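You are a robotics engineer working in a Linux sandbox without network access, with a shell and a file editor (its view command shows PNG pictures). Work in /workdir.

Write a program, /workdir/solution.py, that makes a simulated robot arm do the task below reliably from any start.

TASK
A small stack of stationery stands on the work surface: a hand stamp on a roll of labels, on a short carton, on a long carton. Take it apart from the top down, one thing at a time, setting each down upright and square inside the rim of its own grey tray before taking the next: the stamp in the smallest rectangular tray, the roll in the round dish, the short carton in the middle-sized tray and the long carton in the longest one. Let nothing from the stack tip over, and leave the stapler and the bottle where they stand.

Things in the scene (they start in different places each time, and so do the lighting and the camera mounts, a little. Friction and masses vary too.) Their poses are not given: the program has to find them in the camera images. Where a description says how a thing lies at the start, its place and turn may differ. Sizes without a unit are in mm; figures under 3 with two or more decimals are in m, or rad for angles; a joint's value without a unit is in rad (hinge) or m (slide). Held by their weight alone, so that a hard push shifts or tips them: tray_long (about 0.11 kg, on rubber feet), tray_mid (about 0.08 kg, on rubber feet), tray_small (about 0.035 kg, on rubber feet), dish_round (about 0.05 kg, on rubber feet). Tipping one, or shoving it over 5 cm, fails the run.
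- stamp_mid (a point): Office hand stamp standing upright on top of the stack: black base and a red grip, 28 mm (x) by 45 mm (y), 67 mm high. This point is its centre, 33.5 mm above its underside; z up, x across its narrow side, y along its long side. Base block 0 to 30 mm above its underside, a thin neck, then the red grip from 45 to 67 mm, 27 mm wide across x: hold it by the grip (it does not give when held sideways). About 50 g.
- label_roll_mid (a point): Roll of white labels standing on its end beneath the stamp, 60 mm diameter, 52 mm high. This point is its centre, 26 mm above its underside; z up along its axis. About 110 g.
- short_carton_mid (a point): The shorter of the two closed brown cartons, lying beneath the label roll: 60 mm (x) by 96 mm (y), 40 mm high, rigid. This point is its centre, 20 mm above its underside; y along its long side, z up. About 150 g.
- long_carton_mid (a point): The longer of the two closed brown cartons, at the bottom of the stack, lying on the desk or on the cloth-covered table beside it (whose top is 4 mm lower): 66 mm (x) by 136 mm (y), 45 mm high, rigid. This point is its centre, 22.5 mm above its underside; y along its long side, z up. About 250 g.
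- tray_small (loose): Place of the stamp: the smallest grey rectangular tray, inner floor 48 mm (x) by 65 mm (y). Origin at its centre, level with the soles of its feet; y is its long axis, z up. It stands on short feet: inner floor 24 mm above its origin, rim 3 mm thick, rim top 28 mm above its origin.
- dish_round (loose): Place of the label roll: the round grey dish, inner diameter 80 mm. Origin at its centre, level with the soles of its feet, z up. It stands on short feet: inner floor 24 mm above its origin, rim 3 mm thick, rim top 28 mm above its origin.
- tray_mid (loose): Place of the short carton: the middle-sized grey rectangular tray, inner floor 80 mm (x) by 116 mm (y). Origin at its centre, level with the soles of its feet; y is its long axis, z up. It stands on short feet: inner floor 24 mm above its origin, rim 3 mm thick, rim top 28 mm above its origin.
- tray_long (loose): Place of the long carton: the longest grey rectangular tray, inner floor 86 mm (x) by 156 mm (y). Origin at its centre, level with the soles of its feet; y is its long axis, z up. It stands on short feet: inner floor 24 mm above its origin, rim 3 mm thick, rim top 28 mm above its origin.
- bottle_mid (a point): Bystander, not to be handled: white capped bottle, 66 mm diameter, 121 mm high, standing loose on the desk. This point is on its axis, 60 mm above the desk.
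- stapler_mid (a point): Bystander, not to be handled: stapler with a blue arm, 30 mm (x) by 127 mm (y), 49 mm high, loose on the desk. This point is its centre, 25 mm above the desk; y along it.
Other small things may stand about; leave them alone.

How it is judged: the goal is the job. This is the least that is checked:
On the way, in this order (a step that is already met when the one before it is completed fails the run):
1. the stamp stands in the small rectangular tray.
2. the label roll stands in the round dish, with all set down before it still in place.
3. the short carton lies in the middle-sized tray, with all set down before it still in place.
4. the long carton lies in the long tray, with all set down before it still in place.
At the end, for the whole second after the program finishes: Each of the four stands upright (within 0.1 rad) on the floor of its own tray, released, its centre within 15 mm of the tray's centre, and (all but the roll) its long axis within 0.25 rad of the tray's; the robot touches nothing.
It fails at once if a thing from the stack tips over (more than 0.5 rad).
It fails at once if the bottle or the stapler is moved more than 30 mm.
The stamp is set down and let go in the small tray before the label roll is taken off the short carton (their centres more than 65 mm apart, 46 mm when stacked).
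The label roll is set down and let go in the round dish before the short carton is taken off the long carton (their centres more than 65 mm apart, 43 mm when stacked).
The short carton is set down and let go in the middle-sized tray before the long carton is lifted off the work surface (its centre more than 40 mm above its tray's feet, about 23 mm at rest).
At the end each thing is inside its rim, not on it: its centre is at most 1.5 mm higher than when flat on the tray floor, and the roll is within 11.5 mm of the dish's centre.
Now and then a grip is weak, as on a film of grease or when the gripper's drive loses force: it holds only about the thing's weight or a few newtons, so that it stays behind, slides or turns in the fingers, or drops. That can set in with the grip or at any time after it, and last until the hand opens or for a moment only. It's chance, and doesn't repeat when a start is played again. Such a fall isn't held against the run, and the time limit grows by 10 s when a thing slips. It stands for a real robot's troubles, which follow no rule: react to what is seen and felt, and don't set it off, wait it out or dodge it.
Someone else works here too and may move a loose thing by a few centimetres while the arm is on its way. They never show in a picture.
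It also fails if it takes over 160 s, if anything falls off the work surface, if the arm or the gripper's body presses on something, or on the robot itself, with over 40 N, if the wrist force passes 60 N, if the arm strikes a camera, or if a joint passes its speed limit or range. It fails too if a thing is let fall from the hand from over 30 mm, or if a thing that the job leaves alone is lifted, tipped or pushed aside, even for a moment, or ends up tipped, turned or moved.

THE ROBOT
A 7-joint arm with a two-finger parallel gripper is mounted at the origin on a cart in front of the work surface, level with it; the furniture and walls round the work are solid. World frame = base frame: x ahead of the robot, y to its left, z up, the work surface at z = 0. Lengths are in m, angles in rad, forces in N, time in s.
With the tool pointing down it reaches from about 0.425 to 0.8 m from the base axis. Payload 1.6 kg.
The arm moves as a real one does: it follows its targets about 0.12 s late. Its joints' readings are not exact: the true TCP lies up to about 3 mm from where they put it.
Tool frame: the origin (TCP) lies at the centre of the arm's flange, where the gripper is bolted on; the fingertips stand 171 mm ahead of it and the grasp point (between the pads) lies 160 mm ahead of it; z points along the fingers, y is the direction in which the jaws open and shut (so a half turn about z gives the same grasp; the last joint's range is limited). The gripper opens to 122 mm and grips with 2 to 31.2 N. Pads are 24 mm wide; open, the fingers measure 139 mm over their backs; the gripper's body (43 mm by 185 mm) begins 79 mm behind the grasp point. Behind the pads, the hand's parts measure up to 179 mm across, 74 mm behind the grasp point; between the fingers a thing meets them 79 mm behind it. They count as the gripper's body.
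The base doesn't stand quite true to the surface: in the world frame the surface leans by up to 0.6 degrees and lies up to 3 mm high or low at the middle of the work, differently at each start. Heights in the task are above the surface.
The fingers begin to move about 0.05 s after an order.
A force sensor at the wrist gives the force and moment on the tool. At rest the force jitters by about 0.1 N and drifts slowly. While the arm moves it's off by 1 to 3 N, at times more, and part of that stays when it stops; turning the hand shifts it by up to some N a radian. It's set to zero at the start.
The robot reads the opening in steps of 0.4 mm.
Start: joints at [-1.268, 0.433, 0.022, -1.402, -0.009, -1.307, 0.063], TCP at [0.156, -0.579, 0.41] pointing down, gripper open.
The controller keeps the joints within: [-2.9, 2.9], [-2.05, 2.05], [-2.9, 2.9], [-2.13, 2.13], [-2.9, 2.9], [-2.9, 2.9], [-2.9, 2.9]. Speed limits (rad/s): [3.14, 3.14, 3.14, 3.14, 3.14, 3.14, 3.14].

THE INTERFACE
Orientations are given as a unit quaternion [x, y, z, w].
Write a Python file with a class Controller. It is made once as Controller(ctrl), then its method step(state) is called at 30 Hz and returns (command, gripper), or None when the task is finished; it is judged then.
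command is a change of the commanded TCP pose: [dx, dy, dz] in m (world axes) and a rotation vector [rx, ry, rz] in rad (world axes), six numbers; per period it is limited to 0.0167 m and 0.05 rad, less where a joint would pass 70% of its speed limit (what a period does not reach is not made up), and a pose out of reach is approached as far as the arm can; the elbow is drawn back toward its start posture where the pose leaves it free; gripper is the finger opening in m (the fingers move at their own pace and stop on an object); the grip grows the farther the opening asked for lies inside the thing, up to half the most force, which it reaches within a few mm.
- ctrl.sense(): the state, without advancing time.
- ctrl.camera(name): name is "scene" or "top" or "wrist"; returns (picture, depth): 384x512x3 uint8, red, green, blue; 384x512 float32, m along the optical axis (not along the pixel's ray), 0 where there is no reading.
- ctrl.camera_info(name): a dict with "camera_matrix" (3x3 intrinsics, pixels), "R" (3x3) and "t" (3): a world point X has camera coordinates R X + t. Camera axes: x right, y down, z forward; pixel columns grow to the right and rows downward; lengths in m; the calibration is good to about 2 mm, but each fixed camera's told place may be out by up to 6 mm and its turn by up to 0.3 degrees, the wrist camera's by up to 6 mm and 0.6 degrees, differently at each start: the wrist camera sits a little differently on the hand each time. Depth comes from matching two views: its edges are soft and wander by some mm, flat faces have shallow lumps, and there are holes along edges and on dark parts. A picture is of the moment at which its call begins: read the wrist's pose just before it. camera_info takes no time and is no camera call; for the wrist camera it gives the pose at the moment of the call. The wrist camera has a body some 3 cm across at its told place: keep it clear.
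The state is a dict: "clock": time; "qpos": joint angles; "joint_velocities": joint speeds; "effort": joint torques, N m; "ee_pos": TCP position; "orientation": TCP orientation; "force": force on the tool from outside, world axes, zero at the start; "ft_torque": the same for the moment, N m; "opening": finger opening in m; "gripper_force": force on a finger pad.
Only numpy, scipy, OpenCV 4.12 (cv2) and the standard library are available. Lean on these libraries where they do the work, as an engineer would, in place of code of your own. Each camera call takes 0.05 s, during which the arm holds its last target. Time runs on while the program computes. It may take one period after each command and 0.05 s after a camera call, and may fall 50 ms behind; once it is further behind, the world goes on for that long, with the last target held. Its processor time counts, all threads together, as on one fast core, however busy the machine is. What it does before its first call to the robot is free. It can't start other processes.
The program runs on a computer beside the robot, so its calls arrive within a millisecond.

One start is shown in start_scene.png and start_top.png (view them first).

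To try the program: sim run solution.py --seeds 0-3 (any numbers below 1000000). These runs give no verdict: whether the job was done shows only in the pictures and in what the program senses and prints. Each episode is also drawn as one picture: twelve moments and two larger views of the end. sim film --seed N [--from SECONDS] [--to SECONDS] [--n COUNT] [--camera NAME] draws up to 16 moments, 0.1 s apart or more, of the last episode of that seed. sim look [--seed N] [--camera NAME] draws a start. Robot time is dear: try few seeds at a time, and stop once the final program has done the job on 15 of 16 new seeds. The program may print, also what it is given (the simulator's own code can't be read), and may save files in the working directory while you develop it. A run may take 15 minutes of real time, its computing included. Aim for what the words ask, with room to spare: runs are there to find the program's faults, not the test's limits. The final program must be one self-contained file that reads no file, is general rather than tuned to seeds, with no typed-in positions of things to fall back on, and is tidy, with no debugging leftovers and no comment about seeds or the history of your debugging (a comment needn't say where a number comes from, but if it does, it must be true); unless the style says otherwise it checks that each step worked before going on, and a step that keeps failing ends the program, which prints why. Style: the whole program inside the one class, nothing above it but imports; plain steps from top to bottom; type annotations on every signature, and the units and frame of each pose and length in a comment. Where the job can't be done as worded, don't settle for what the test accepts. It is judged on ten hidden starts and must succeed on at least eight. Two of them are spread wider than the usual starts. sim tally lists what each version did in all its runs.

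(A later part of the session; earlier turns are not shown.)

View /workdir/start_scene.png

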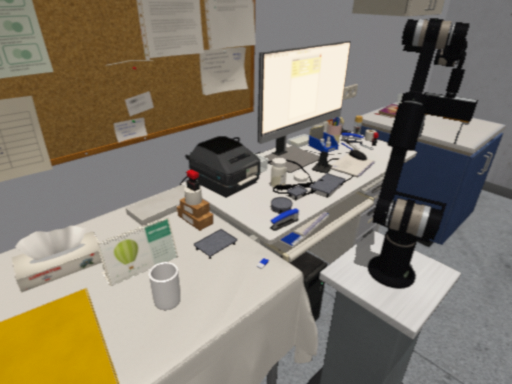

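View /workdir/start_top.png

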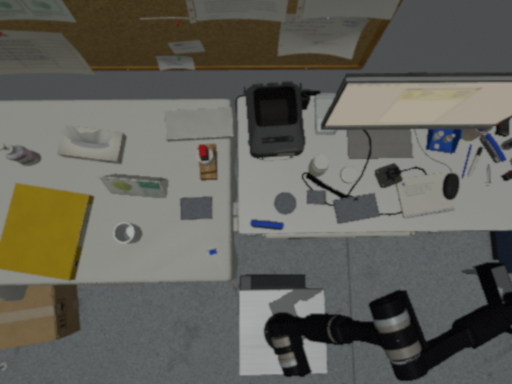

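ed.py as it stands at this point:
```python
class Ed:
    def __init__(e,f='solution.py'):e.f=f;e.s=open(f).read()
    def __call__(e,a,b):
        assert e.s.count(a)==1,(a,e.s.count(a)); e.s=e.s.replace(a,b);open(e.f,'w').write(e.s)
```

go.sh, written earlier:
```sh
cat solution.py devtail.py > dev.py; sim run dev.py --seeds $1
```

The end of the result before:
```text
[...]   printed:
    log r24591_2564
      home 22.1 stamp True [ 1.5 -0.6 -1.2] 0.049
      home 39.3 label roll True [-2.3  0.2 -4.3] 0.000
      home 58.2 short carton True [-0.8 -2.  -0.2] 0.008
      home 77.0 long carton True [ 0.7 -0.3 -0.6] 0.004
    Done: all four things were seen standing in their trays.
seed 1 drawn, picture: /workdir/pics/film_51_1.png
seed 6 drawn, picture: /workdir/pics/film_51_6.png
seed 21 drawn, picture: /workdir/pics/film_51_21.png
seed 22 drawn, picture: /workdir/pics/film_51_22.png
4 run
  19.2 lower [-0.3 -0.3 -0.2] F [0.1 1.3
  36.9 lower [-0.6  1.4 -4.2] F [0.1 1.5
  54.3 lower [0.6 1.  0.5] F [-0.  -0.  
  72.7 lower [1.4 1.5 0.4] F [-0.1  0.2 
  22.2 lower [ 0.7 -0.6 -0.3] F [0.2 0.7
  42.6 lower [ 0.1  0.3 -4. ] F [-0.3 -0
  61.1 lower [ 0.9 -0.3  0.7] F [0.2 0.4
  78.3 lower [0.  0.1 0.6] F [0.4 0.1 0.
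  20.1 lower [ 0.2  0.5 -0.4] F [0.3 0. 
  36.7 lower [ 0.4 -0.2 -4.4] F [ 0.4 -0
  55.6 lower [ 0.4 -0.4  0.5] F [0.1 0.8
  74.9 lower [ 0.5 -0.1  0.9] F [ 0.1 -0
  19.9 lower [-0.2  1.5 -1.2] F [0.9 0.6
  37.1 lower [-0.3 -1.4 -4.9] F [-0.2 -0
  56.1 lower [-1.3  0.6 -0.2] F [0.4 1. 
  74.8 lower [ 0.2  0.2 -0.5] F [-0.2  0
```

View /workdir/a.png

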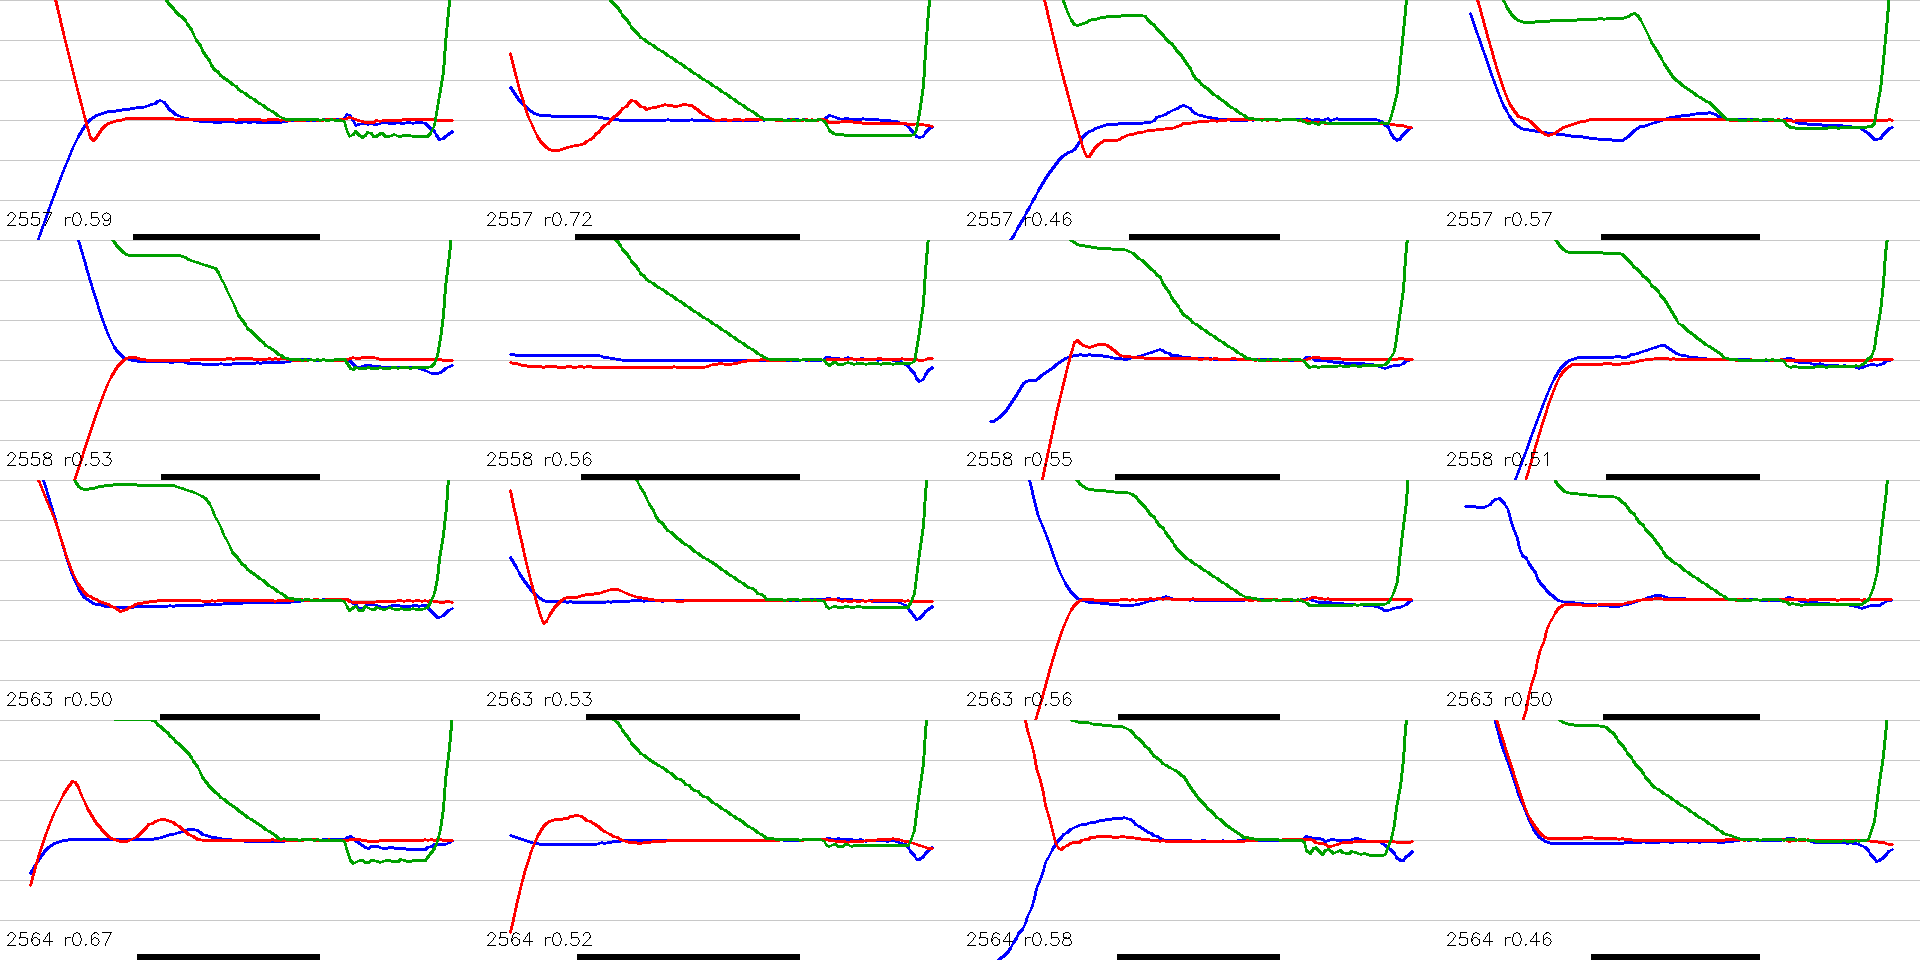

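```bash
cd /workdir; md5sum solution.py; awk 'length>120' solution.py; sim run solution.py --seeds 100-107
```

```text
4d5b7a5c15ee703fbb73ea0fd121159f  solution.py
seed 100: ran (77.57 s, 2.23 s of it while the program computed)
  peaks (forces smoothed over 0.04 s; joint_speed as a share of its limit): {'wrist_N': 5.43, 'joint_speed': 0.39}
  printed:
    Done: all four things were seen standing in their trays.
seed 101: ran (106.93 s, 1.9 s of it while the program computed)
  peaks (forces smoothed over 0.04 s; joint_speed as a share of its limit): {'wrist_N': 15.4, 'joint_speed': 0.39}
  printed:
    67.7 s, long carton: the hand met something on its way down.
    75.2 s, long carton: the hand met something on its way down.
    82.8 s, long carton: the hand met something on its way down.
    90.4 s, long carton: the hand met something on its way down.
    98.0 s, long carton: the hand met something on its way down.
    105.6 s, long carton: the hand met something on its way down.
    Stopped: the long carton is not in its tray after 6 tries.
seed 102: ran (75.3 s, 2.62 s of it while the program computed)
  peaks (forces smoothed over 0.04 s; joint_speed as a share of its limit): {'wrist_N': 4.68, 'joint_speed': 0.41}; upsets: ['tray_small was moved 26 mm at 14.7 s']
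  printed:
    Done: all four things were seen standing in their trays.
seed 103: ran (83.01 s, 1.62 s of it while the program computed)
  peaks (forces smoothed over 0.04 s; joint_speed as a share of its limit): {'wrist_N': 5.46, 'joint_speed': 0.41}; upsets: ['tray_small was moved 18 mm at 3.7 s']
  printed:
    Done: all four things were seen standing in their trays.
seed 104: ran (80.57 s, 2.03 s of it while the program computed)
  peaks (forces smoothed over 0.04 s; joint_speed as a share of its limit): {'wrist_N': 8.08, 'joint_speed': 0.38}
  printed:
    Done: all four things were seen standing in their trays.
seed 105: ran (79.09 s, 2.44 s of it while the program computed)
  peaks (forces smoothed over 0.04 s; joint_speed as a share of its limit): {'wrist_N': 5.95, 'joint_speed': 0.33}; upsets: ['tray_small was moved 29 mm at 14.6 s']
  printed:
    Done: all four things were seen standing in their trays.
seed 106: ran (79.75 s, 2.12 s of it while the program computed)
  peaks (forces smoothed over 0.04 s; joint_speed as a share of its limit): {'wrist_N': 4.19, 'joint_speed': 0.36}
  printed:
    Done: all four things were seen standing in their trays.
seed 107: ran (97.52 s, 2.12 s of it while the program computed)
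  peaks (forces smoothed over 0.04 s; joint_speed as a share of its limit): {'wrist_N': 6.68, 'joint_speed': 0.39}
  printed:
    15.4 s, stamp: the grip was weak.
    42.8 s, label roll: the grip was weak.
    Done: all four things were seen standing in their trays.
seed 100 drawn, picture: /workdir/pics/film_59_100.png
seed 101 drawn, picture: /workdir/pics/film_59_101.png
seed 102 drawn, picture: /workdir/pics/film_59_102.png
seed 103 drawn, picture: /workdir/pics/film_59_103.png
seed 104 drawn, picture: /workdir/pics/film_59_104.png
seed 105 drawn, picture: /workdir/pics/film_59_105.png
seed 106 drawn, picture: /workdir/pics/film_59_106.png
seed 107 drawn, picture: /workdir/pics/film_59_107.png
8 run
```

```bash
cd /workdir; rm d/r*; sed -i 's/TRIES = 6/TRIES = 6/' solution.py; { cat solution.py devtail.py; echo "Controller.TRIES=2"; } > dev.py; sim run dev.py --seeds 101; tail -24 d/r*.txt; sim film --seed 101 --from 64 --to 69 --n 6 --camera scene
```

View /workdir/pics/film_59_101.png

```text
seed 101: ran (76.83 s, 2.69 s of it while the program computed)
  peaks (forces smoothed over 0.04 s; joint_speed as a share of its limit): {'wrist_N': 15.05, 'joint_speed': 0.38}
  printed:
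    log r25219_2803
      home 20.9 stamp True [-1.8 -0.2 -0.8] -0.017
      home 40.0 label roll True [-0.3  0.4 -4.2] 0.000
      home 59.7 short carton True [-0.5 -0.2 -0. ] 0.019
    67.9 s, long carton: the hand met something on its way down.
    75.5 s, long carton: the hand met something on its way down.
    Stopped: the long carton is not in its tray after 2 tries.
seed 101 drawn, picture: /workdir/pics/film_60_101.png
1 run
  58.4 jaws 82.1 0.0N
  59.7 move True 1.3s [394.1 382.4  93.8] -1.60 zmax 94 err [-0.1  0.2  0.4 -0.7] n 21463
  59.7  v22 find brown [394.3 382.8  56.4] y-1.59 t0.009 d [-0.2  0.5  0.1] mf [0.] 92ms
  59.7  v22 find tray [394.4 382.2  16.5] y-1.61 t0.008 d [-0.  -0.1  0.1] mf [3.8 0.2] 96ms
  59.7 HOME short carton True [-0.5 -0.2 40. ] y0.02 t0.000
  62.6 move True 2.9s [577.  -58.6 174. ] -1.37 zmax 174 err [0.  0.6 0.2 2. ] n 21850
  63.1 jaws 122.0 0.0N
  63.1  v23 find brown [575.3 -63.   44.1] y-1.47 t0.006 d [-1.7 -4.4 -0. ] mf [0.3] 112ms
  63.1  grasp [575.3 -63.   44.1] y-1.47 t0.000 level 30 aside -16
  65.7 move True 2.6s [559.4 -64.7  69.1] -1.47 zmax 174 err [-0.6  0.1  0.3 -0.6] n 22118
  65.7  v24 find brown [575.3 -63.2  44.3] y-1.47 t0.004 d [-0.1 -0.2  0.2] mf [0.] 108ms
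  65.7  grasp [575.3 -63.2  44.3] y-1.47 t0.000 level 30 aside -16
  66.8 move False 1.1s [559.3 -64.9  29.3] -1.47 zmax 69 err [-0.  -0.5 16.3  4.9] n 22145
  67.9 move True 1.1s [559.3 -64.9  69.3] -1.47 zmax 69 err [-0.3  0.5  1.6 -4.8] n 22145
  70.5 move True 2.6s [575.3 -63.  173. ] -1.47 zmax 173 err [0.  0.  0.2 0. ] n 22145
  70.8 jaws 122.0 0.0N
  70.8  v25 find brown [575.3 -63.4  44.1] y-1.46 t0.005 d [ 0.  -0.4  0. ] mf [0.4] 112ms
  70.8 HOME long carton False [-271.9  126.5   20.1] y0.11 t0.000
  70.8  grasp [575.3 -63.4  44.1] y-1.46 t0.000 level 30 aside -16
  73.3 move True 2.5s [559.4 -65.1  69.1] -1.46 zmax 173 err [ 0.  -0.3  0.1 -0.5] n 22238
  73.3  v27 find brown [575.2 -63.2  44.3] y-1.47 t0.004 d [-0.1  0.2  0.2] mf [0.] 108ms
  73.3  grasp [575.2 -63.2  44.3] y-1.47 t0.000 level 30 aside -16
  74.4 move False 1.1s [559.3 -64.8  29.3] -1.47 zmax 69 err [ 0.2 -0.6 16.5  6.3] n 22268
  75.5 move True 1.1s [559.3 -64.8  69.3] -1.47 zmax 69 err [-0.4  0.6  1.2 -5.2] n 22268
picture: /workdir/pics/part_2_101.png
```

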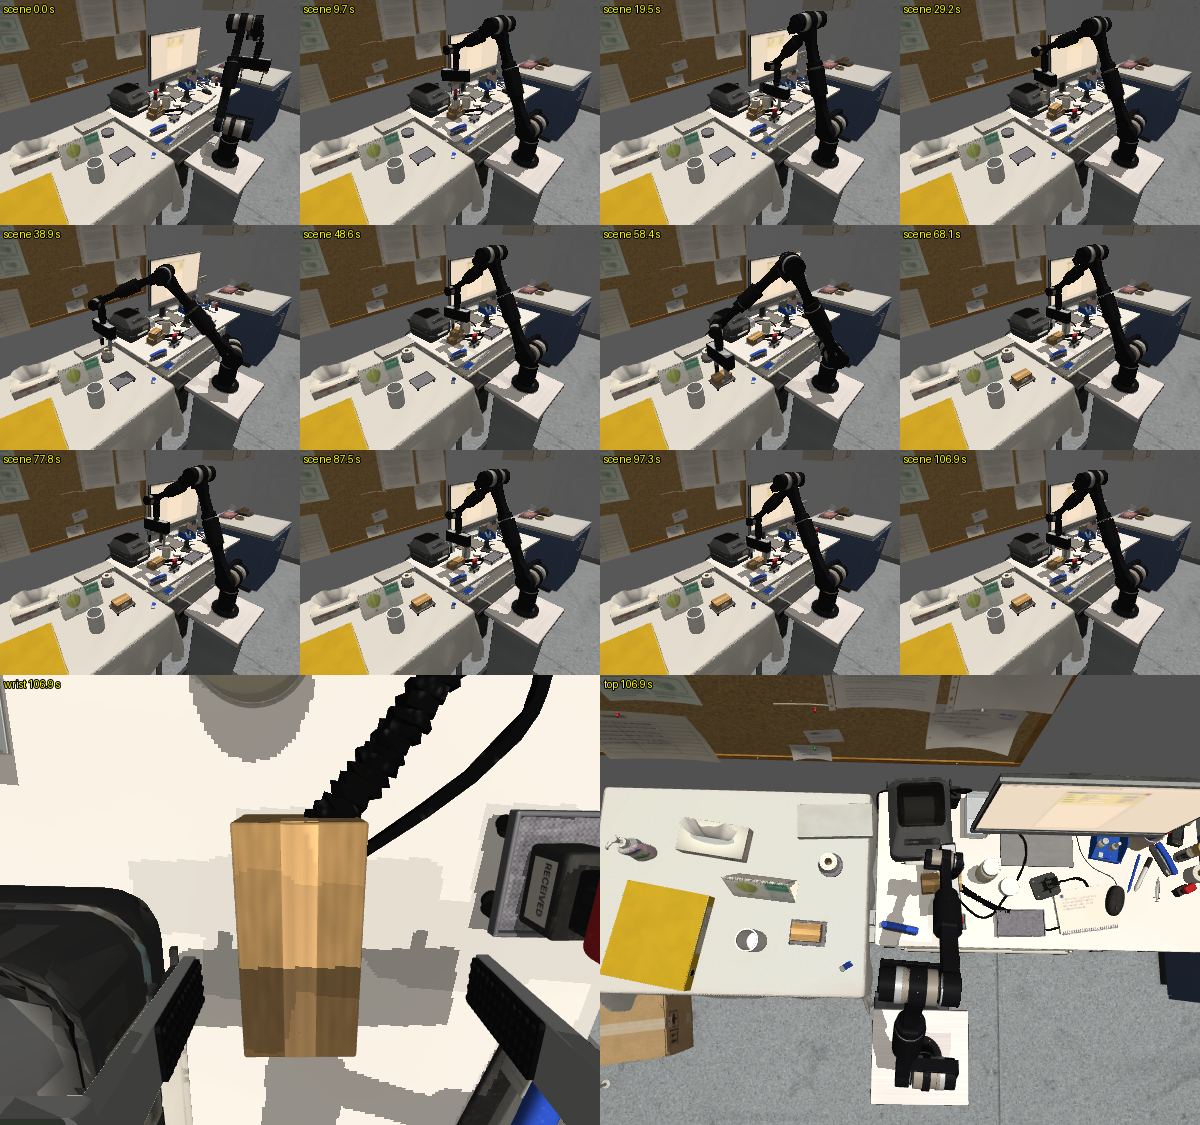

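```bash
cd /workdir; python3 - <<'E'
from ed import Ed
R=Ed()
R("        opening: float  # m, on the way down\n","        opening: float  # m, on the way down\n        room: float  # m between the hand and what is below it there; negative if they would meet\n")
a=R.s.index("        grasp = self.choose_grasp(item, top)\n        # Line up");b=R.s.index("        self.opening = grasp.opening")
R(R.s[a:b],'''        grasp = yield from self.line_up(item, top)
        for _ in range(2):
            on_surface = grasp.top[2, 3] < item.height + 0.012
            if grasp.room < 0 and item.drag and on_surface:
                yield from self.draw_clear(item, grasp.top)
                grasp = yield from self.line_up(item, grasp.top)

''')
R("""            yield from self.move(grasp.above)
            raise self.Retry("the hand met""","""            yield from self.move(grasp.above)
            self.grasp_margin += 0.005
            raise self.Retry("the hand met""")
R("    def place(self",'''    def line_up(self, item: Item, top: np.ndarray) -> Steps:
        """Goes above the item until a fresh picture agrees with the top pose aimed at; returns the grasp."""
        grasp = self.choose_grasp(item, top)
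        for _ in range(4):
            aimed = grasp.top
            yield from self.travel(grasp.above, grasp.opening, margin=0.012)
            top = self.find_near(item, self.look(), aimed)
            if top is None:
                raise self.Retry("it is no longer where it was seen")
            grasp = self.choose_grasp(item, top)
            if self.distance(aimed, top) < 0.008 and abs(self.yaw(np.linalg.inv(aimed) @ grasp.top)) < 0.1:
                return grasp
        raise self.Retry("the hand cannot line up with it")

    def draw_clear(self, item: Item, top: np.ndarray) -> Steps:
        """Slides an item, its top pose given, away from something tall that keeps the hand from it.

        The open hand leans away, one finger goes down behind the item, and the jaws half close.
        """
        hook = self.choose_hook(item, top)
        if hook is None:
            return
        above = hook @ self.pose([0, 0, 0.045])
        yield from self.travel(above, self.FULL_OPENING, margin=0.012)
        if not (yield from self.move(hook, speed=0.05, limit=7.0)):
            yield from self.move(above)
            raise self.Retry("there is no room for a finger behind it")
        yield from self.move_jaws(item.top[1] + 0.008, speed=0.05)
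        yield from self.let_go(item)

    def place(self''')
R("""                floor = self.lowest_level(others, above[:2, 3], yaw, opening, 0.006)
                for depth, tray_room in zip(depths, tray_rooms):
                    room = min(top[2, 3] - depth - floor, self.AMPLE_ROOM) + tray_room  # m
                    score = 100 * room + 10 * depth - 10 * abs(aside) - 0.05 * self.turn_to(yaw)
""","""                room_at_top = self.room(others, turned @ self.pose([0, aside, 0]), opening, self.grasp_margin)
                for depth, tray_room in zip(depths, tray_rooms):
                    room = min(room_at_top - depth, self.AMPLE_ROOM)  # m
                    score = 100 * (room + tray_room) + 10 * (depth - abs(aside)) - 0.05 * self.turn_to(yaw)
""")
R("self.Grasp(turned, above, hand, opening)","self.Grasp(turned, above, hand, opening, room)")
R("    def choose_tray_yaw(",'''    def choose_hook(self, item: Item, top: np.ndarray) -> np.ndarray | None:
        """The roomiest leaning hand pose with one finger behind the item, or None if it cannot slide."""
        others = self.obstacles[~self.within(self.obstacles, item, top)]
        tall = others[others[:, 2] > self.TRAY_FLOOR + 0.01]
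        best_score, best = -np.inf, None
        for side in (-1, 1):  # the way the item will slide along its y
            if self.within(tall, item, top @ self.pose([0, side * 0.02, 0]), margin=0.003).any():
                continue
            for lean in (0.07, 0.14, 0.2):  # rad
                fingertip = top @ self.pose([0, -side * (item.top[1] / 2 + 0.008), -0.014])
                fingertip[:3, :3] = top[:3, :3] @ Rotation.from_euler("x", -side * lean).as_matrix()
                hand = fingertip @ self.pose([0, side * self.FULL_OPENING / 2, 0])
                score = min(self.room(others, hand, self.FULL_OPENING, 0.005), self.AMPLE_ROOM) - 0.01 * lean
                if score > best_score:
                    best_score, best = score, hand
        return best

    def choose_tray_yaw(''')
R("""            floor = self.lowest_level(others, tray[:2, 3], yaw, item.top[1] + self.JAW_ROOM, 0.008)
            room = min(tips - floor, self.AMPLE_ROOM)
""","""            hand = self.pose([*tray[:2, 3], tips], yaw)
            room = min(self.room(others, hand, item.top[1] + self.JAW_ROOM, 0.008), self.AMPLE_ROOM)
""")
R("""        need = margin + np.array([  # m, world z of the fingertips
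            self.lowest_level(self.obstacles, row[:2], row[3], opening, margin - 0.003, self.held) for row in path])
""","""        need = path[:, 2] + margin  # m, lowest world z allowed to the fingertips
        for index, row in enumerate(path):
            hand = self.pose(row[:3])
            hand[:3, :3] = Rotation.from_euler("ZYX", row[3:]).as_matrix()
            need[index] -= self.room(self.obstacles, hand, opening, margin - 0.003, self.held)
""")
a=R.s.index("    def lowest_level(");b=R.s.index("        finger = opening / 2")
R(R.s[a:b],'''    def room(self, points: np.ndarray, hand: np.ndarray, opening: float, margin: float,
             load: Item | None = None) -> float:
        """How far (m) hand and load can sink from a hand pose before they meet the points or the surface.

        points are in the world frame; margin widens each part sideways; all in m.
        """
        local = self.to_frame(hand, points[(abs(points[:, :2] - hand[:2, 3]) < 0.17).all(axis=1)])
''')
R("""        level = -np.inf
        for x, y, length, width, underside in parts:
            below = (abs(local[:, 0] - x) < length + margin) & (abs(local[:, 1] - y) < width + margin)
            level = max(level, local[below, 2].max(initial=0.0) - underside)
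        return level
""","""        room = np.inf
        for x, y, length, width, underside in parts:
            below = (abs(local[:, 0] - x) < length + margin) & (abs(local[:, 1] - y) < width + margin)
            above_surface = (hand @ [x, y, underside, 1])[2]
            room = min(room, above_surface, underside - local[below, 2].max(initial=-np.inf))
        return room
""")
R("        self.held: Controller.Item","        self.grasp_margin = 0.006  # m, kept beside the hand at a grasp; grows when the hand meets something\n        self.held: Controller.Item")
R=Ed('devtail.py')
R("q[1,3]*1e3))","q[1,3]*1e3),'room %.1f'%(r.room*1e3))")
R("    def is_home","""    def choose_hook(s,*a):
        r=super().choose_hook(*a);s.P('HOOK',fm(r));print('  hook %.1f'%s.state['clock'],fm(r));return r
    def is_home""")
E
rm d/r*; sh go.sh 101,7,8; grep -A22 -B3 HOOK d/r*.txt | cut -c19-140;  grep -h " grasp" d/r*.txt | grep -v "room 6"
```

```text
seed 101: ran (88.65 s, 2.32 s of it while the program computed)
  peaks (forces smoothed over 0.04 s; joint_speed as a share of its limit): {'wrist_N': 6.24, 'joint_speed': 0.39}
  printed:
    log r25484_2860
      home 20.3 stamp True [-1.1 -0.3 -0.5] 0.025
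      home 38.9 label roll True [-1.7 -0.6 -4.3] 0.000
      home 58.6 short carton True [-0.6 -0.2 -0.1] 0.016
      hook 64.6 [556.  -65.4  21.7] y-1.46 t0.140
      home 87.1 long carton True [ 1.7 -1.3 -0. ] 0.013
    Done: all four things were seen standing in their trays.
seed 7: ran (75.89 s, 2.66 s of it while the program computed)
  peaks (forces smoothed over 0.04 s; joint_speed as a share of its limit): {'wrist_N': 5.25, 'joint_speed': 0.41}
  printed:
    log r25490_2861
      home 23.8 stamp True [-1.3 -0.6 -0.7] 0.045
      home 41.0 label roll True [-0.9  1.2 -4.1] 0.000
      home 57.6 short carton True [-0.3  0.4  0.4] 0.002
      home 74.4 long carton True [ 0.4 -0.1  0.2] 0.022
    Done: all four things were seen standing in their trays.
seed 8: ran (77.93 s, 2.8 s of it while the program computed)
  peaks (forces smoothed over 0.04 s; joint_speed as a share of its limit): {'wrist_N': 4.47, 'joint_speed': 0.4}; upsets: ['tray_small was moved 16 mm at 14.4 s']
  printed:
    log r25490_2865
      home 24.1 stamp True [-0.8 -2.5 -0.8] -0.020
      home 41.4 label roll True [ 0.1  0.9 -4.2] 0.000
      home 58.3 short carton True [ 0.5 -0.1  0.1] -0.004
      home 76.4 long carton True [-0.4 -1.   0.2] 0.006
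    Done: all four things were seen standing in their trays.
seed 7 drawn, picture: /workdir/pics/film_63_7.png
seed 8 drawn, picture: /workdir/pics/film_63_8.png
seed 101 drawn, picture: /workdir/pics/film_63_101.png
3 run
  64.6 move True 2.6s [559.6 -64.9  69.1] -1.47 zmax 176 err [-0.6  0.1  0.3 -0.6] n 22157
  64.6  v24 find brown [575.3 -63.4  44.3] y-1.46 t0.004 d [-0.2 -0.   0.2] mf [0.] 105ms
  64.6  grasp [575.3 -63.4  44.3] y-1.46 t0.000 level 30 aside -16 room -24.4
  64.6 HOOK [556.  -65.4  21.7] y-1.46 t0.140
  66.0 move True 1.4s [549.7 -66.1  66.3] -1.46 zmax 69 err [-0.1  0.1 -0.1  0.6] n 22192
  66.2 jaws 122.0 0.0N
  67.7 move True 1.5s [556.  -65.4  21.7] -1.46 zmax 66 err [ 0.1 -0.2  0.1 -0.2] n 22192
  68.9 jaws 74.2 0.9N
  69.4 jaws 87.8 0.0N
  70.8 move True 1.3s [545.9 -66.9  79.1] -1.47 zmax 79 err [2.  0.5 1.  0.9] n 22192
  70.8  grasp [575.3 -63.4  44.3] y-1.46 t0.000 level 30 aside -16 room -24.4
  72.3 move True 1.5s [559.4 -65.   69.3] -1.46 zmax 80 err [0.5 1.3 0.2 2.3] n 22192
  72.8 jaws 119.9 0.0N
  72.8  v25 find brown [558.3 -64.8  44.2] y-1.46 t0.004 d [-17.   -1.5  -0. ] mf [0.] 108ms
  72.8  grasp [558.3 -64.8  44.2] y-1.46 t0.000 level 11 aside -16 room 6.0
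  74.0 move True 1.2s [542.4 -66.6  69.2] -1.46 zmax 69 err [-0.3  0.4  0.   0.6] n 22178
  74.0  v26 find brown [558.2 -64.5  44.1] y-1.46 t0.004 d [-0.1  0.3 -0.1] mf [0.1] 106ms
  74.0  grasp [558.2 -64.5  44.1] y-1.46 t0.000 level 11 aside -16 room 6.0
  75.6 move True 1.6s [542.3 -66.3  10.1] -1.46 zmax 69 err [-0.  -0.5  0.1 -0.5] n 22235
  75.6  v27 find brown [558.1 -63.9  44.3] y-1.46 t0.004 d [-0.   0.6  0.2] mf [0.] 72ms
  76.9 jaws 65.9 15.6N
  78.1 move True 1.2s [542.6 -66.4  22.4] -1.46 zmax 22 err [-0.5  0.  -0.4  0.7] n 21648
  78.1  v28 find brown [542.3 -65.7  55.9] y-1.46 t0.002 d [ 0.2  0.7 -0.1] mf [0.3] 88ms
  78.1  hold [-0.7  0.3 33.9] y0.00 t0.001 [0.1 0.6]
  81.4 move True 3.3s [ 448.8 -301.    85.1] -1.57 zmax 132 err [ 0.6 -0.5  0.5 -0.4] n 21681
  81.4  v29 find brown [ 449.6 -300.8  119.5] y-1.57 t0.004 d [-0.  -0.1  0. ] mf [0.4] 100ms
  62.0  grasp [575.5 -63.3  44.1] y-1.47 t0.000 level 30 aside -16 room -24.6
  64.6  grasp [575.3 -63.4  44.3] y-1.46 t0.000 level 30 aside -16 room -24.4
  70.8  grasp [575.3 -63.4  44.3] y-1.46 t0.000 level 30 aside -16 room -24.4
```

```bash
cd /workdir; awk 'length>120' solution.py; md5sum solution.py; sim run solution.py --seeds 200-207
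```

```text
130ad21b3a77a9a2ec096ad80c3c5683  solution.py
seed 200: ran (80.13 s, 2.36 s of it while the program computed)
  peaks (forces smoothed over 0.04 s; joint_speed as a share of its limit): {'wrist_N': 4.21, 'joint_speed': 0.35}
  printed:
    Done: all four things were seen standing in their trays.
seed 201: ran (77.29 s, 2.49 s of it while the program computed)
  peaks (forces smoothed over 0.04 s; joint_speed as a share of its limit): {'wrist_N': 7.41, 'joint_speed': 0.43}
  printed:
    Done: all four things were seen standing in their trays.
seed 202: ran (84.34 s, 2.74 s of it while the program computed)
  peaks (forces smoothed over 0.04 s; joint_speed as a share of its limit): {'wrist_N': 6.71, 'joint_speed': 0.38}
  printed:
    Done: all four things were seen standing in their trays.
seed 203: ran (75.98 s, 2.16 s of it while the program computed)
  peaks (forces smoothed over 0.04 s; joint_speed as a share of its limit): {'wrist_N': 6.73, 'joint_speed': 0.4}; upsets: ['tray_small was moved 23 mm at 13.1 s']
  printed:
    Done: all four things were seen standing in their trays.
seed 204: ran (85.53 s, 1.55 s of it while the program computed)
  peaks (forces smoothed over 0.04 s; joint_speed as a share of its limit): {'wrist_N': 5.97, 'joint_speed': 0.4}
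  printed:
    48.8 s, short carton: the grip was weak.
    Done: all four things were seen standing in their trays.
seed 205: ran (79.9 s, 2.25 s of it while the program computed)
  peaks (forces smoothed over 0.04 s; joint_speed as a share of its limit): {'wrist_N': 5.27, 'joint_speed': 0.4}; upsets: ['tray_small was moved 21 mm at 15.1 s']
  printed:
    Done: all four things were seen standing in their trays.
seed 206: ran (102.41 s, 2.02 s of it while the program computed)
  peaks (forces smoothed over 0.04 s; joint_speed as a share of its limit): {'wrist_N': 6.65, 'joint_speed': 0.33}; upsets: ['tray_small was moved 22 mm at 13.8 s']
  printed:
    Done: all four things were seen standing in their trays.
seed 207: ran (85.03 s, 2.92 s of it while the program computed)
  peaks (forces smoothed over 0.04 s; joint_speed as a share of its limit): {'wrist_N': 5.99, 'joint_speed': 0.26}; upsets: ['tray_small was moved 16 mm at 5.5 s']
  printed:
    Done: all four things were seen standing in their trays.
seed 200 drawn, picture: /workdir/pics/film_71_200.png
seed 201 drawn, picture: /workdir/pics/film_71_201.png
seed 202 drawn, picture: /workdir/pics/film_71_202.png
seed 203 drawn, picture: /workdir/pics/film_71_203.png
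seed 204 drawn, picture: /workdir/pics/film_71_204.png
seed 205 drawn, picture: /workdir/pics/film_71_205.png
seed 206 drawn, picture: /workdir/pics/film_71_206.png
seed 207 drawn, picture: /workdir/pics/film_71_207.png
8 run
```

```bash
cd /workdir; sim run solution.py --seeds 208-215; sim tally | tail -30; python3 - <<'E'
import cv2,glob,numpy as np
O=[]
for s in range(200,216):
    I=cv2.imread(glob.glob(f'pics/film_*_{s}.png')[0])[675:];T=cv2.resize(I[110:350,700:1100],(480,288));W=cv2.resize(I[:,150:450],(192,288));I=np.hstack([W,T]);cv2.putText(I,str(s),(5,20),0,.7,(0,0,255),2);O.append(I)
O+=[O[0]*0]*2
cv2.imwrite('a.png',np.vstack([np.hstack(O[i:i+3]) for i in range(0,18,3)]))
E
```

View /workdir/a.png

```text
seed 208: ran (84.31 s, 3.54 s of it while the program computed)
  peaks (forces smoothed over 0.04 s; joint_speed as a share of its limit): {'wrist_N': 6.15, 'joint_speed': 0.4}
  printed:
    Done: all four things were seen standing in their trays.
seed 209: ran (77.95 s, 2.75 s of it while the program computed)
  peaks (forces smoothed over 0.04 s; joint_speed as a share of its limit): {'wrist_N': 4.35, 'joint_speed': 0.4}
  printed:
    Done: all four things were seen standing in their trays.
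seed 210: ran (80.12 s, 2.0 s of it while the program computed)
  peaks (forces smoothed over 0.04 s; joint_speed as a share of its limit): {'wrist_N': 5.19, 'joint_speed': 0.39}; upsets: ['tray_small was moved 23 mm at 14.7 s']
  printed:
    Done: all four things were seen standing in their trays.
seed 211: ran (83.76 s, 2.31 s of it while the program computed)
  peaks (forces smoothed over 0.04 s; joint_speed as a share of its limit): {'wrist_N': 11.13, 'joint_speed': 0.37}; upsets: ['tray_small was moved 22 mm at 15.9 s']
  printed:
    Done: all four things were seen standing in their trays.
seed 212: ran (79.15 s, 2.45 s of it while the program computed)
  peaks (forces smoothed over 0.04 s; joint_speed as a share of its limit): {'wrist_N': 6.1, 'joint_speed': 0.36}
  printed:
    Done: all four things were seen standing in their trays.
seed 213: ran (82.38 s, 1.94 s of it while the program computed)
  peaks (forces smoothed over 0.04 s; joint_speed as a share of its limit): {'wrist_N': 5.28, 'joint_speed': 0.34}
  printed:
    Done: all four things were seen standing in their trays.
seed 214: ran (92.47 s, 2.27 s of it while the program computed)
  peaks (forces smoothed over 0.04 s; joint_speed as a share of its limit): {'wrist_N': 5.17, 'joint_speed': 0.39}; upsets: ['tray_small was moved 24 mm at 15.8 s']
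  printed:
    55.1 s, short carton: the grip was weak.
    Done: all four things were seen standing in their trays.
seed 215: ran (78.0 s, 2.32 s of it while the program computed)
  peaks (forces smoothed over 0.04 s; joint_speed as a share of its limit): {'wrist_N': 5.67, 'joint_speed': 0.38}; upsets: ['tray_small was moved 25 mm at 13.8 s']
  printed:
    Done: all four things were seen standing in their trays.
seed 208 drawn, picture: /workdir/pics/film_79_208.png
seed 209 drawn, picture: /workdir/pics/film_79_209.png
seed 210 drawn, picture: /workdir/pics/film_79_210.png
seed 211 drawn, picture: /workdir/pics/film_79_211.png
seed 212 drawn, picture: /workdir/pics/film_79_212.png
seed 213 drawn, picture: /workdir/pics/film_79_213.png
seed 214 drawn, picture: /workdir/pics/film_79_214.png
seed 215 drawn, picture: /workdir/pics/film_79_215.png
8 run
versions 1-5: 19 runs
version 6, dev.py: 8 runs, on seeds 4-11; peak wrist force 9 N, highest fall 0 mm, largest shift of a thing to be left alone 0 mm
version 7, devinj.py: 4 runs, on seeds 12-15; peak wrist force 6 N, highest fall 74 mm, largest shift of a thing to be left alone 24 mm
version 8, devinj.py: 4 runs, on seeds 12-15; peak wrist force 30 N, highest fall 44 mm, largest shift of a thing to be left alone 0 mm
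version 9, devinj.py: 2 runs, on seeds 13,15; peak wrist force 6 N, highest fall 50 mm, largest shift of a thing to be left alone 4 mm
version 10, dev.py: 2 runs, on seeds 2,4; peak wrist force 8 N, highest fall 0 mm, largest shift of a thing to be left alone 0 mm
version 11, dev.py: 4 runs, on seeds 2,16-18; peak wrist force 9 N, highest fall 0 mm, largest shift of a thing to be left alone 0 mm
version 12, dev.py: 4 runs, on seeds 1,18-20; peak wrist force 10 N, highest fall 0 mm, largest shift of a thing to be left alone 0 mm
version 13, dev.py: 4 runs, on seeds 1,6,21-22; peak wrist force 6 N, highest fall 0 mm, largest shift of a thing to be left alone 0 mm
version 14, solution.py: 8 runs, on seeds 100-107; peak wrist force 15 N, highest fall 0 mm, largest shift of a thing to be left alone 0 mm
version 15, dev.py: 1 runs, on seeds 101; peak wrist force 15 N, highest fall 0 mm, largest shift of a thing to be left alone 0 mm
version 16, dev.py: 3 runs, on seeds 7-8,101; peak wrist force 6 N, highest fall 0 mm, largest shift of a thing to be left alone 0 mm
version 17, solution.py as it stands: 16 runs, on seeds 200-215; peak wrist force 11 N, highest fall 0 mm, largest shift of a thing to be left alone 0 mm
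```

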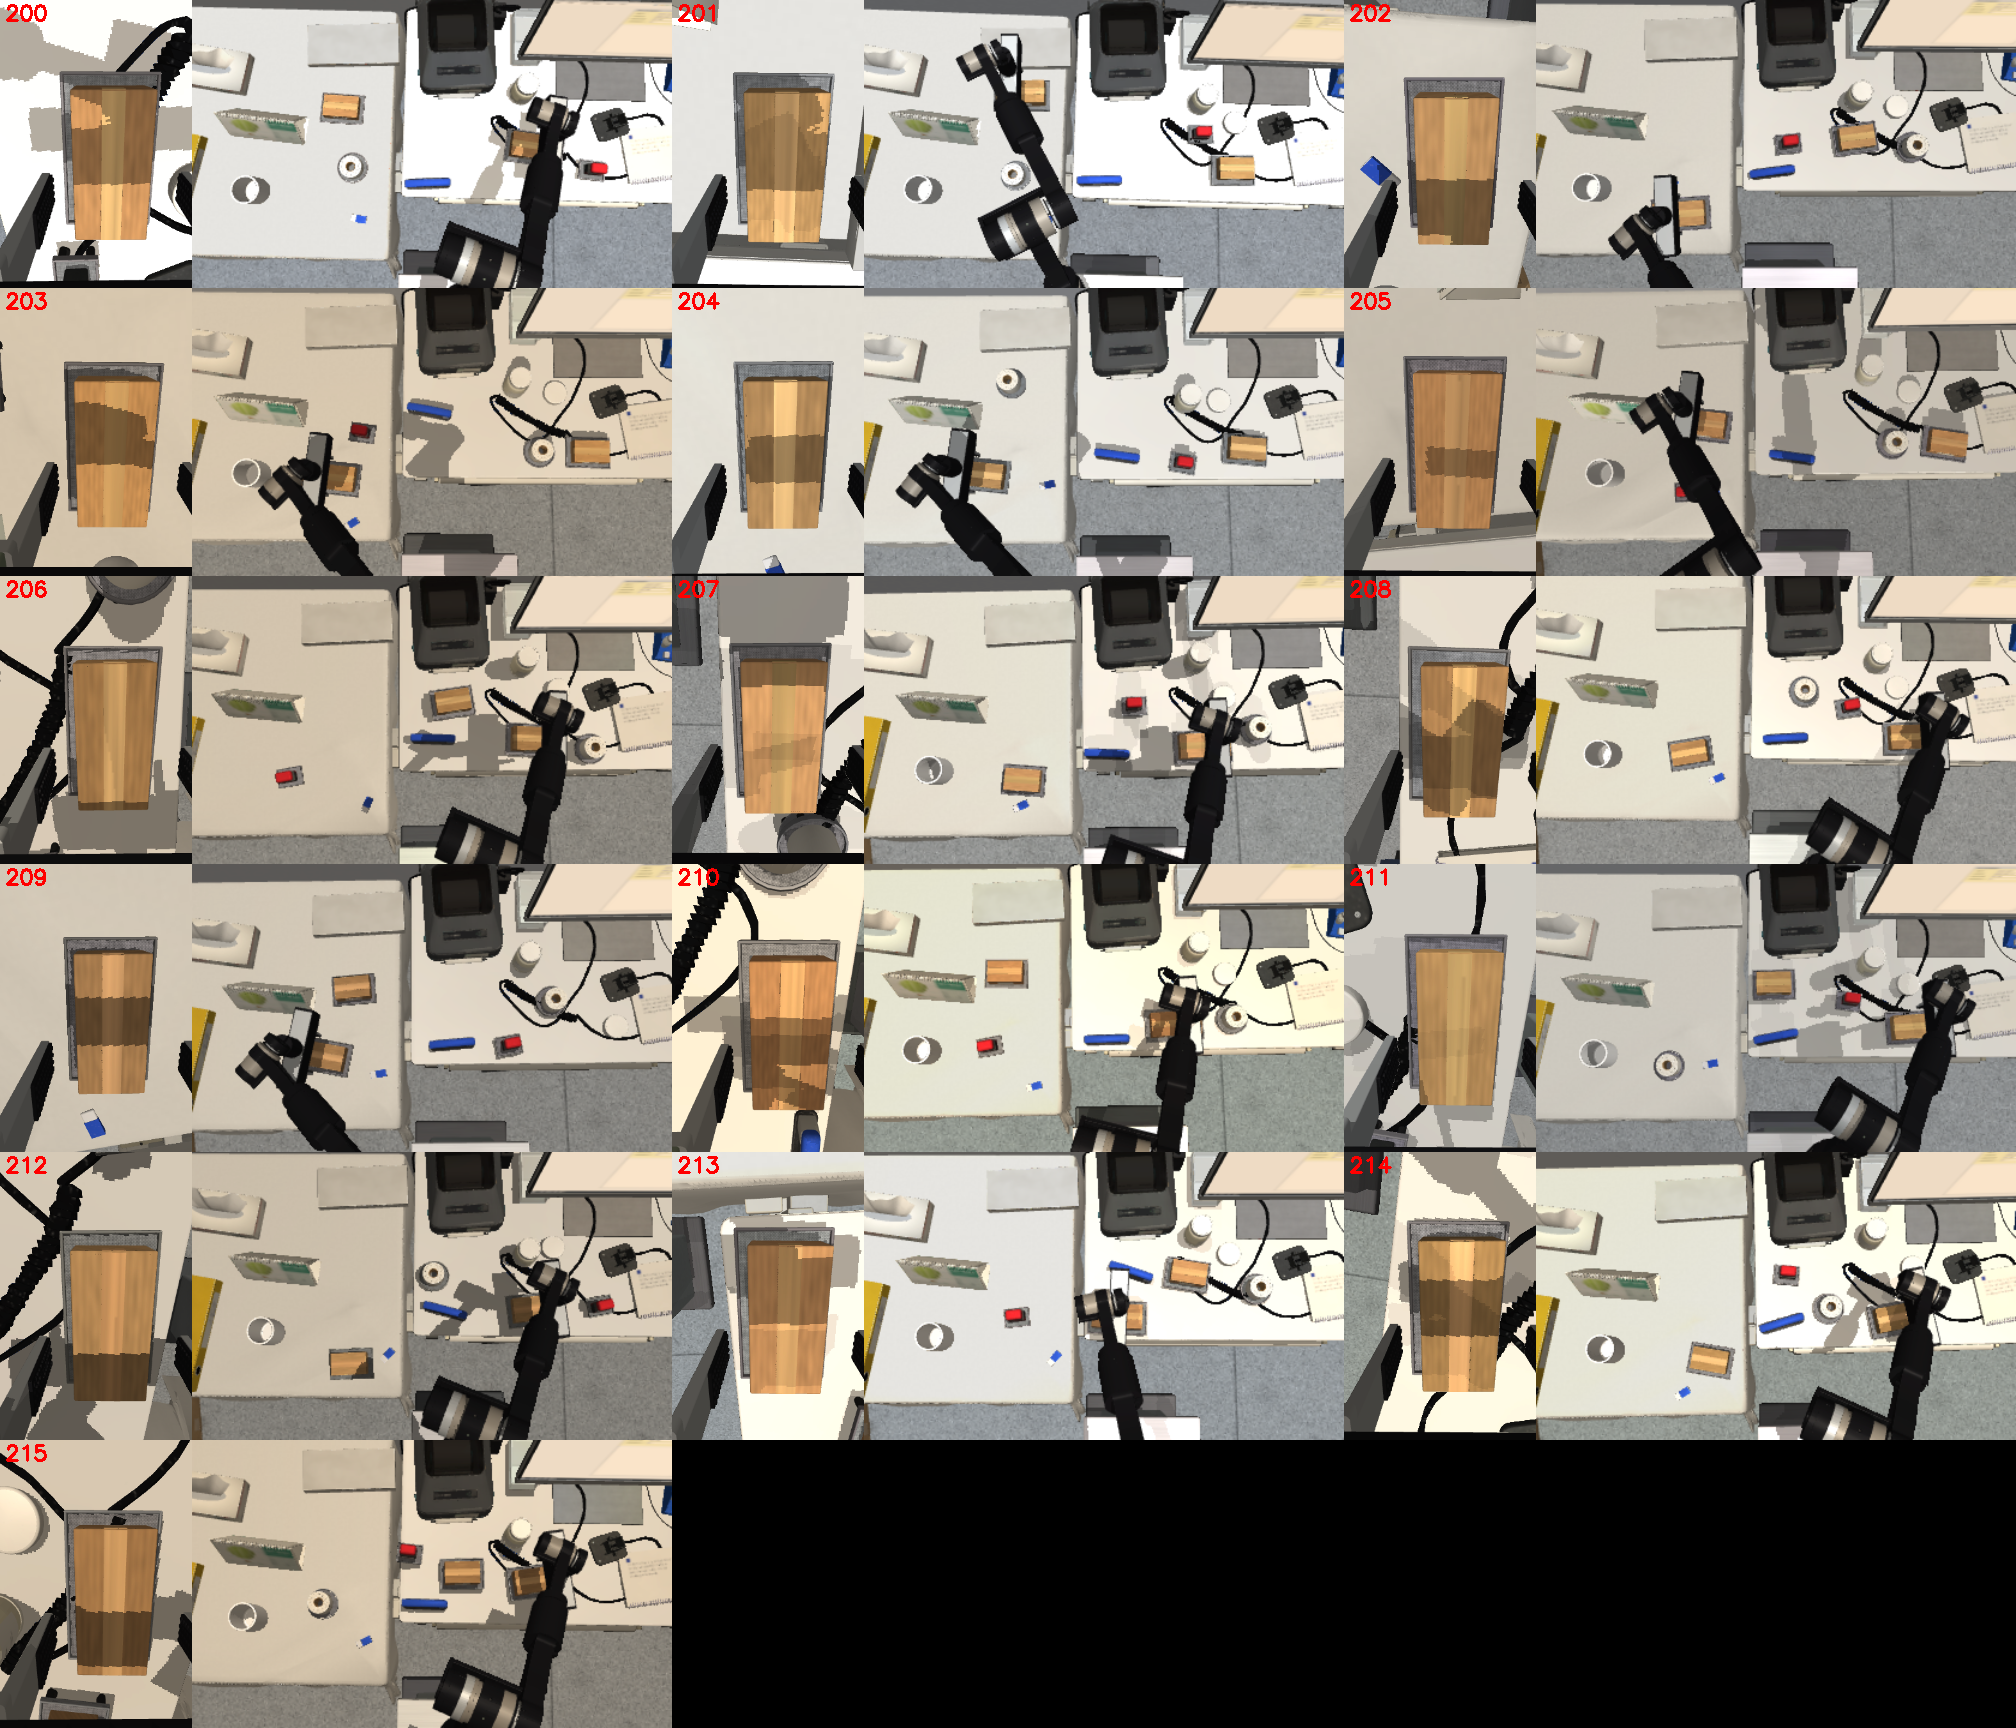

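```bash
cd /workdir; sim film --seed 206 --from 62 --to 92 --n 12 --camera wrist; python3 - <<'E'
import ast
t=ast.parse(open('solution.py').read());print([type(n).__name__ for n in t.body])
src=open('solution.py').read()
for f in ast.walk(t):
    if isinstance(f,ast.FunctionDef):
        if f.returns is None or any(a.annotation is None and a.arg!='self' for a in f.args.args):print('unannotated',f.name)
        if src.count(f.name)<2:print('unused',f.name)
E
grep -n -i "seed\|debug\|open(" solution.py; wc -l solution.py; md5sum solution.py; mkdir -p scratch; mv *.png scratch/ ; mv scratch/start_*.png .; for f in *.py *.sh; do [ $f = solution.py ] || mv $f scratch/; done; rm -rf d __pycache__; cp $(ls -t pics/part_*_206.png|head -1) scratch/206.png; ls
```

View /workdir/scratch/206.png

```text
picture: /workdir/pics/part_3_206.png
['ImportFrom', 'Import', 'Import', 'ImportFrom', 'ImportFrom', 'ImportFrom', 'ClassDef']
unused __init__
820 solution.py
130ad21b3a77a9a2ec096ad80c3c5683  solution.py
pics
scratch
solution.py
start_scene.png
start_top.png
```

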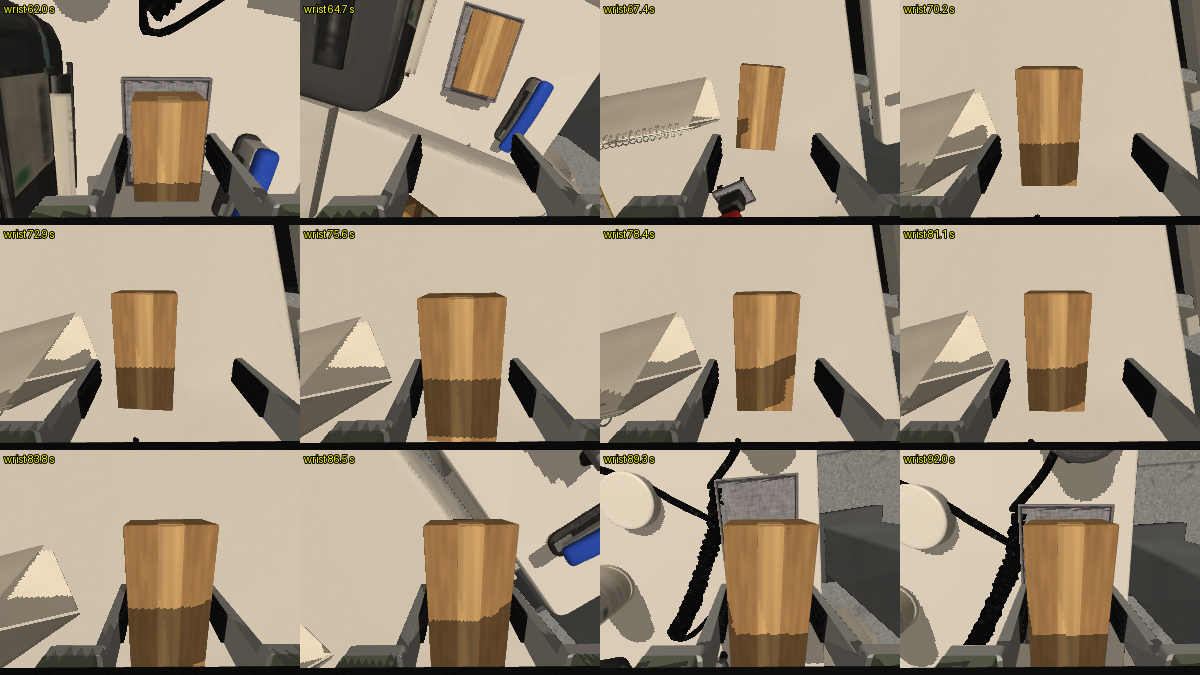

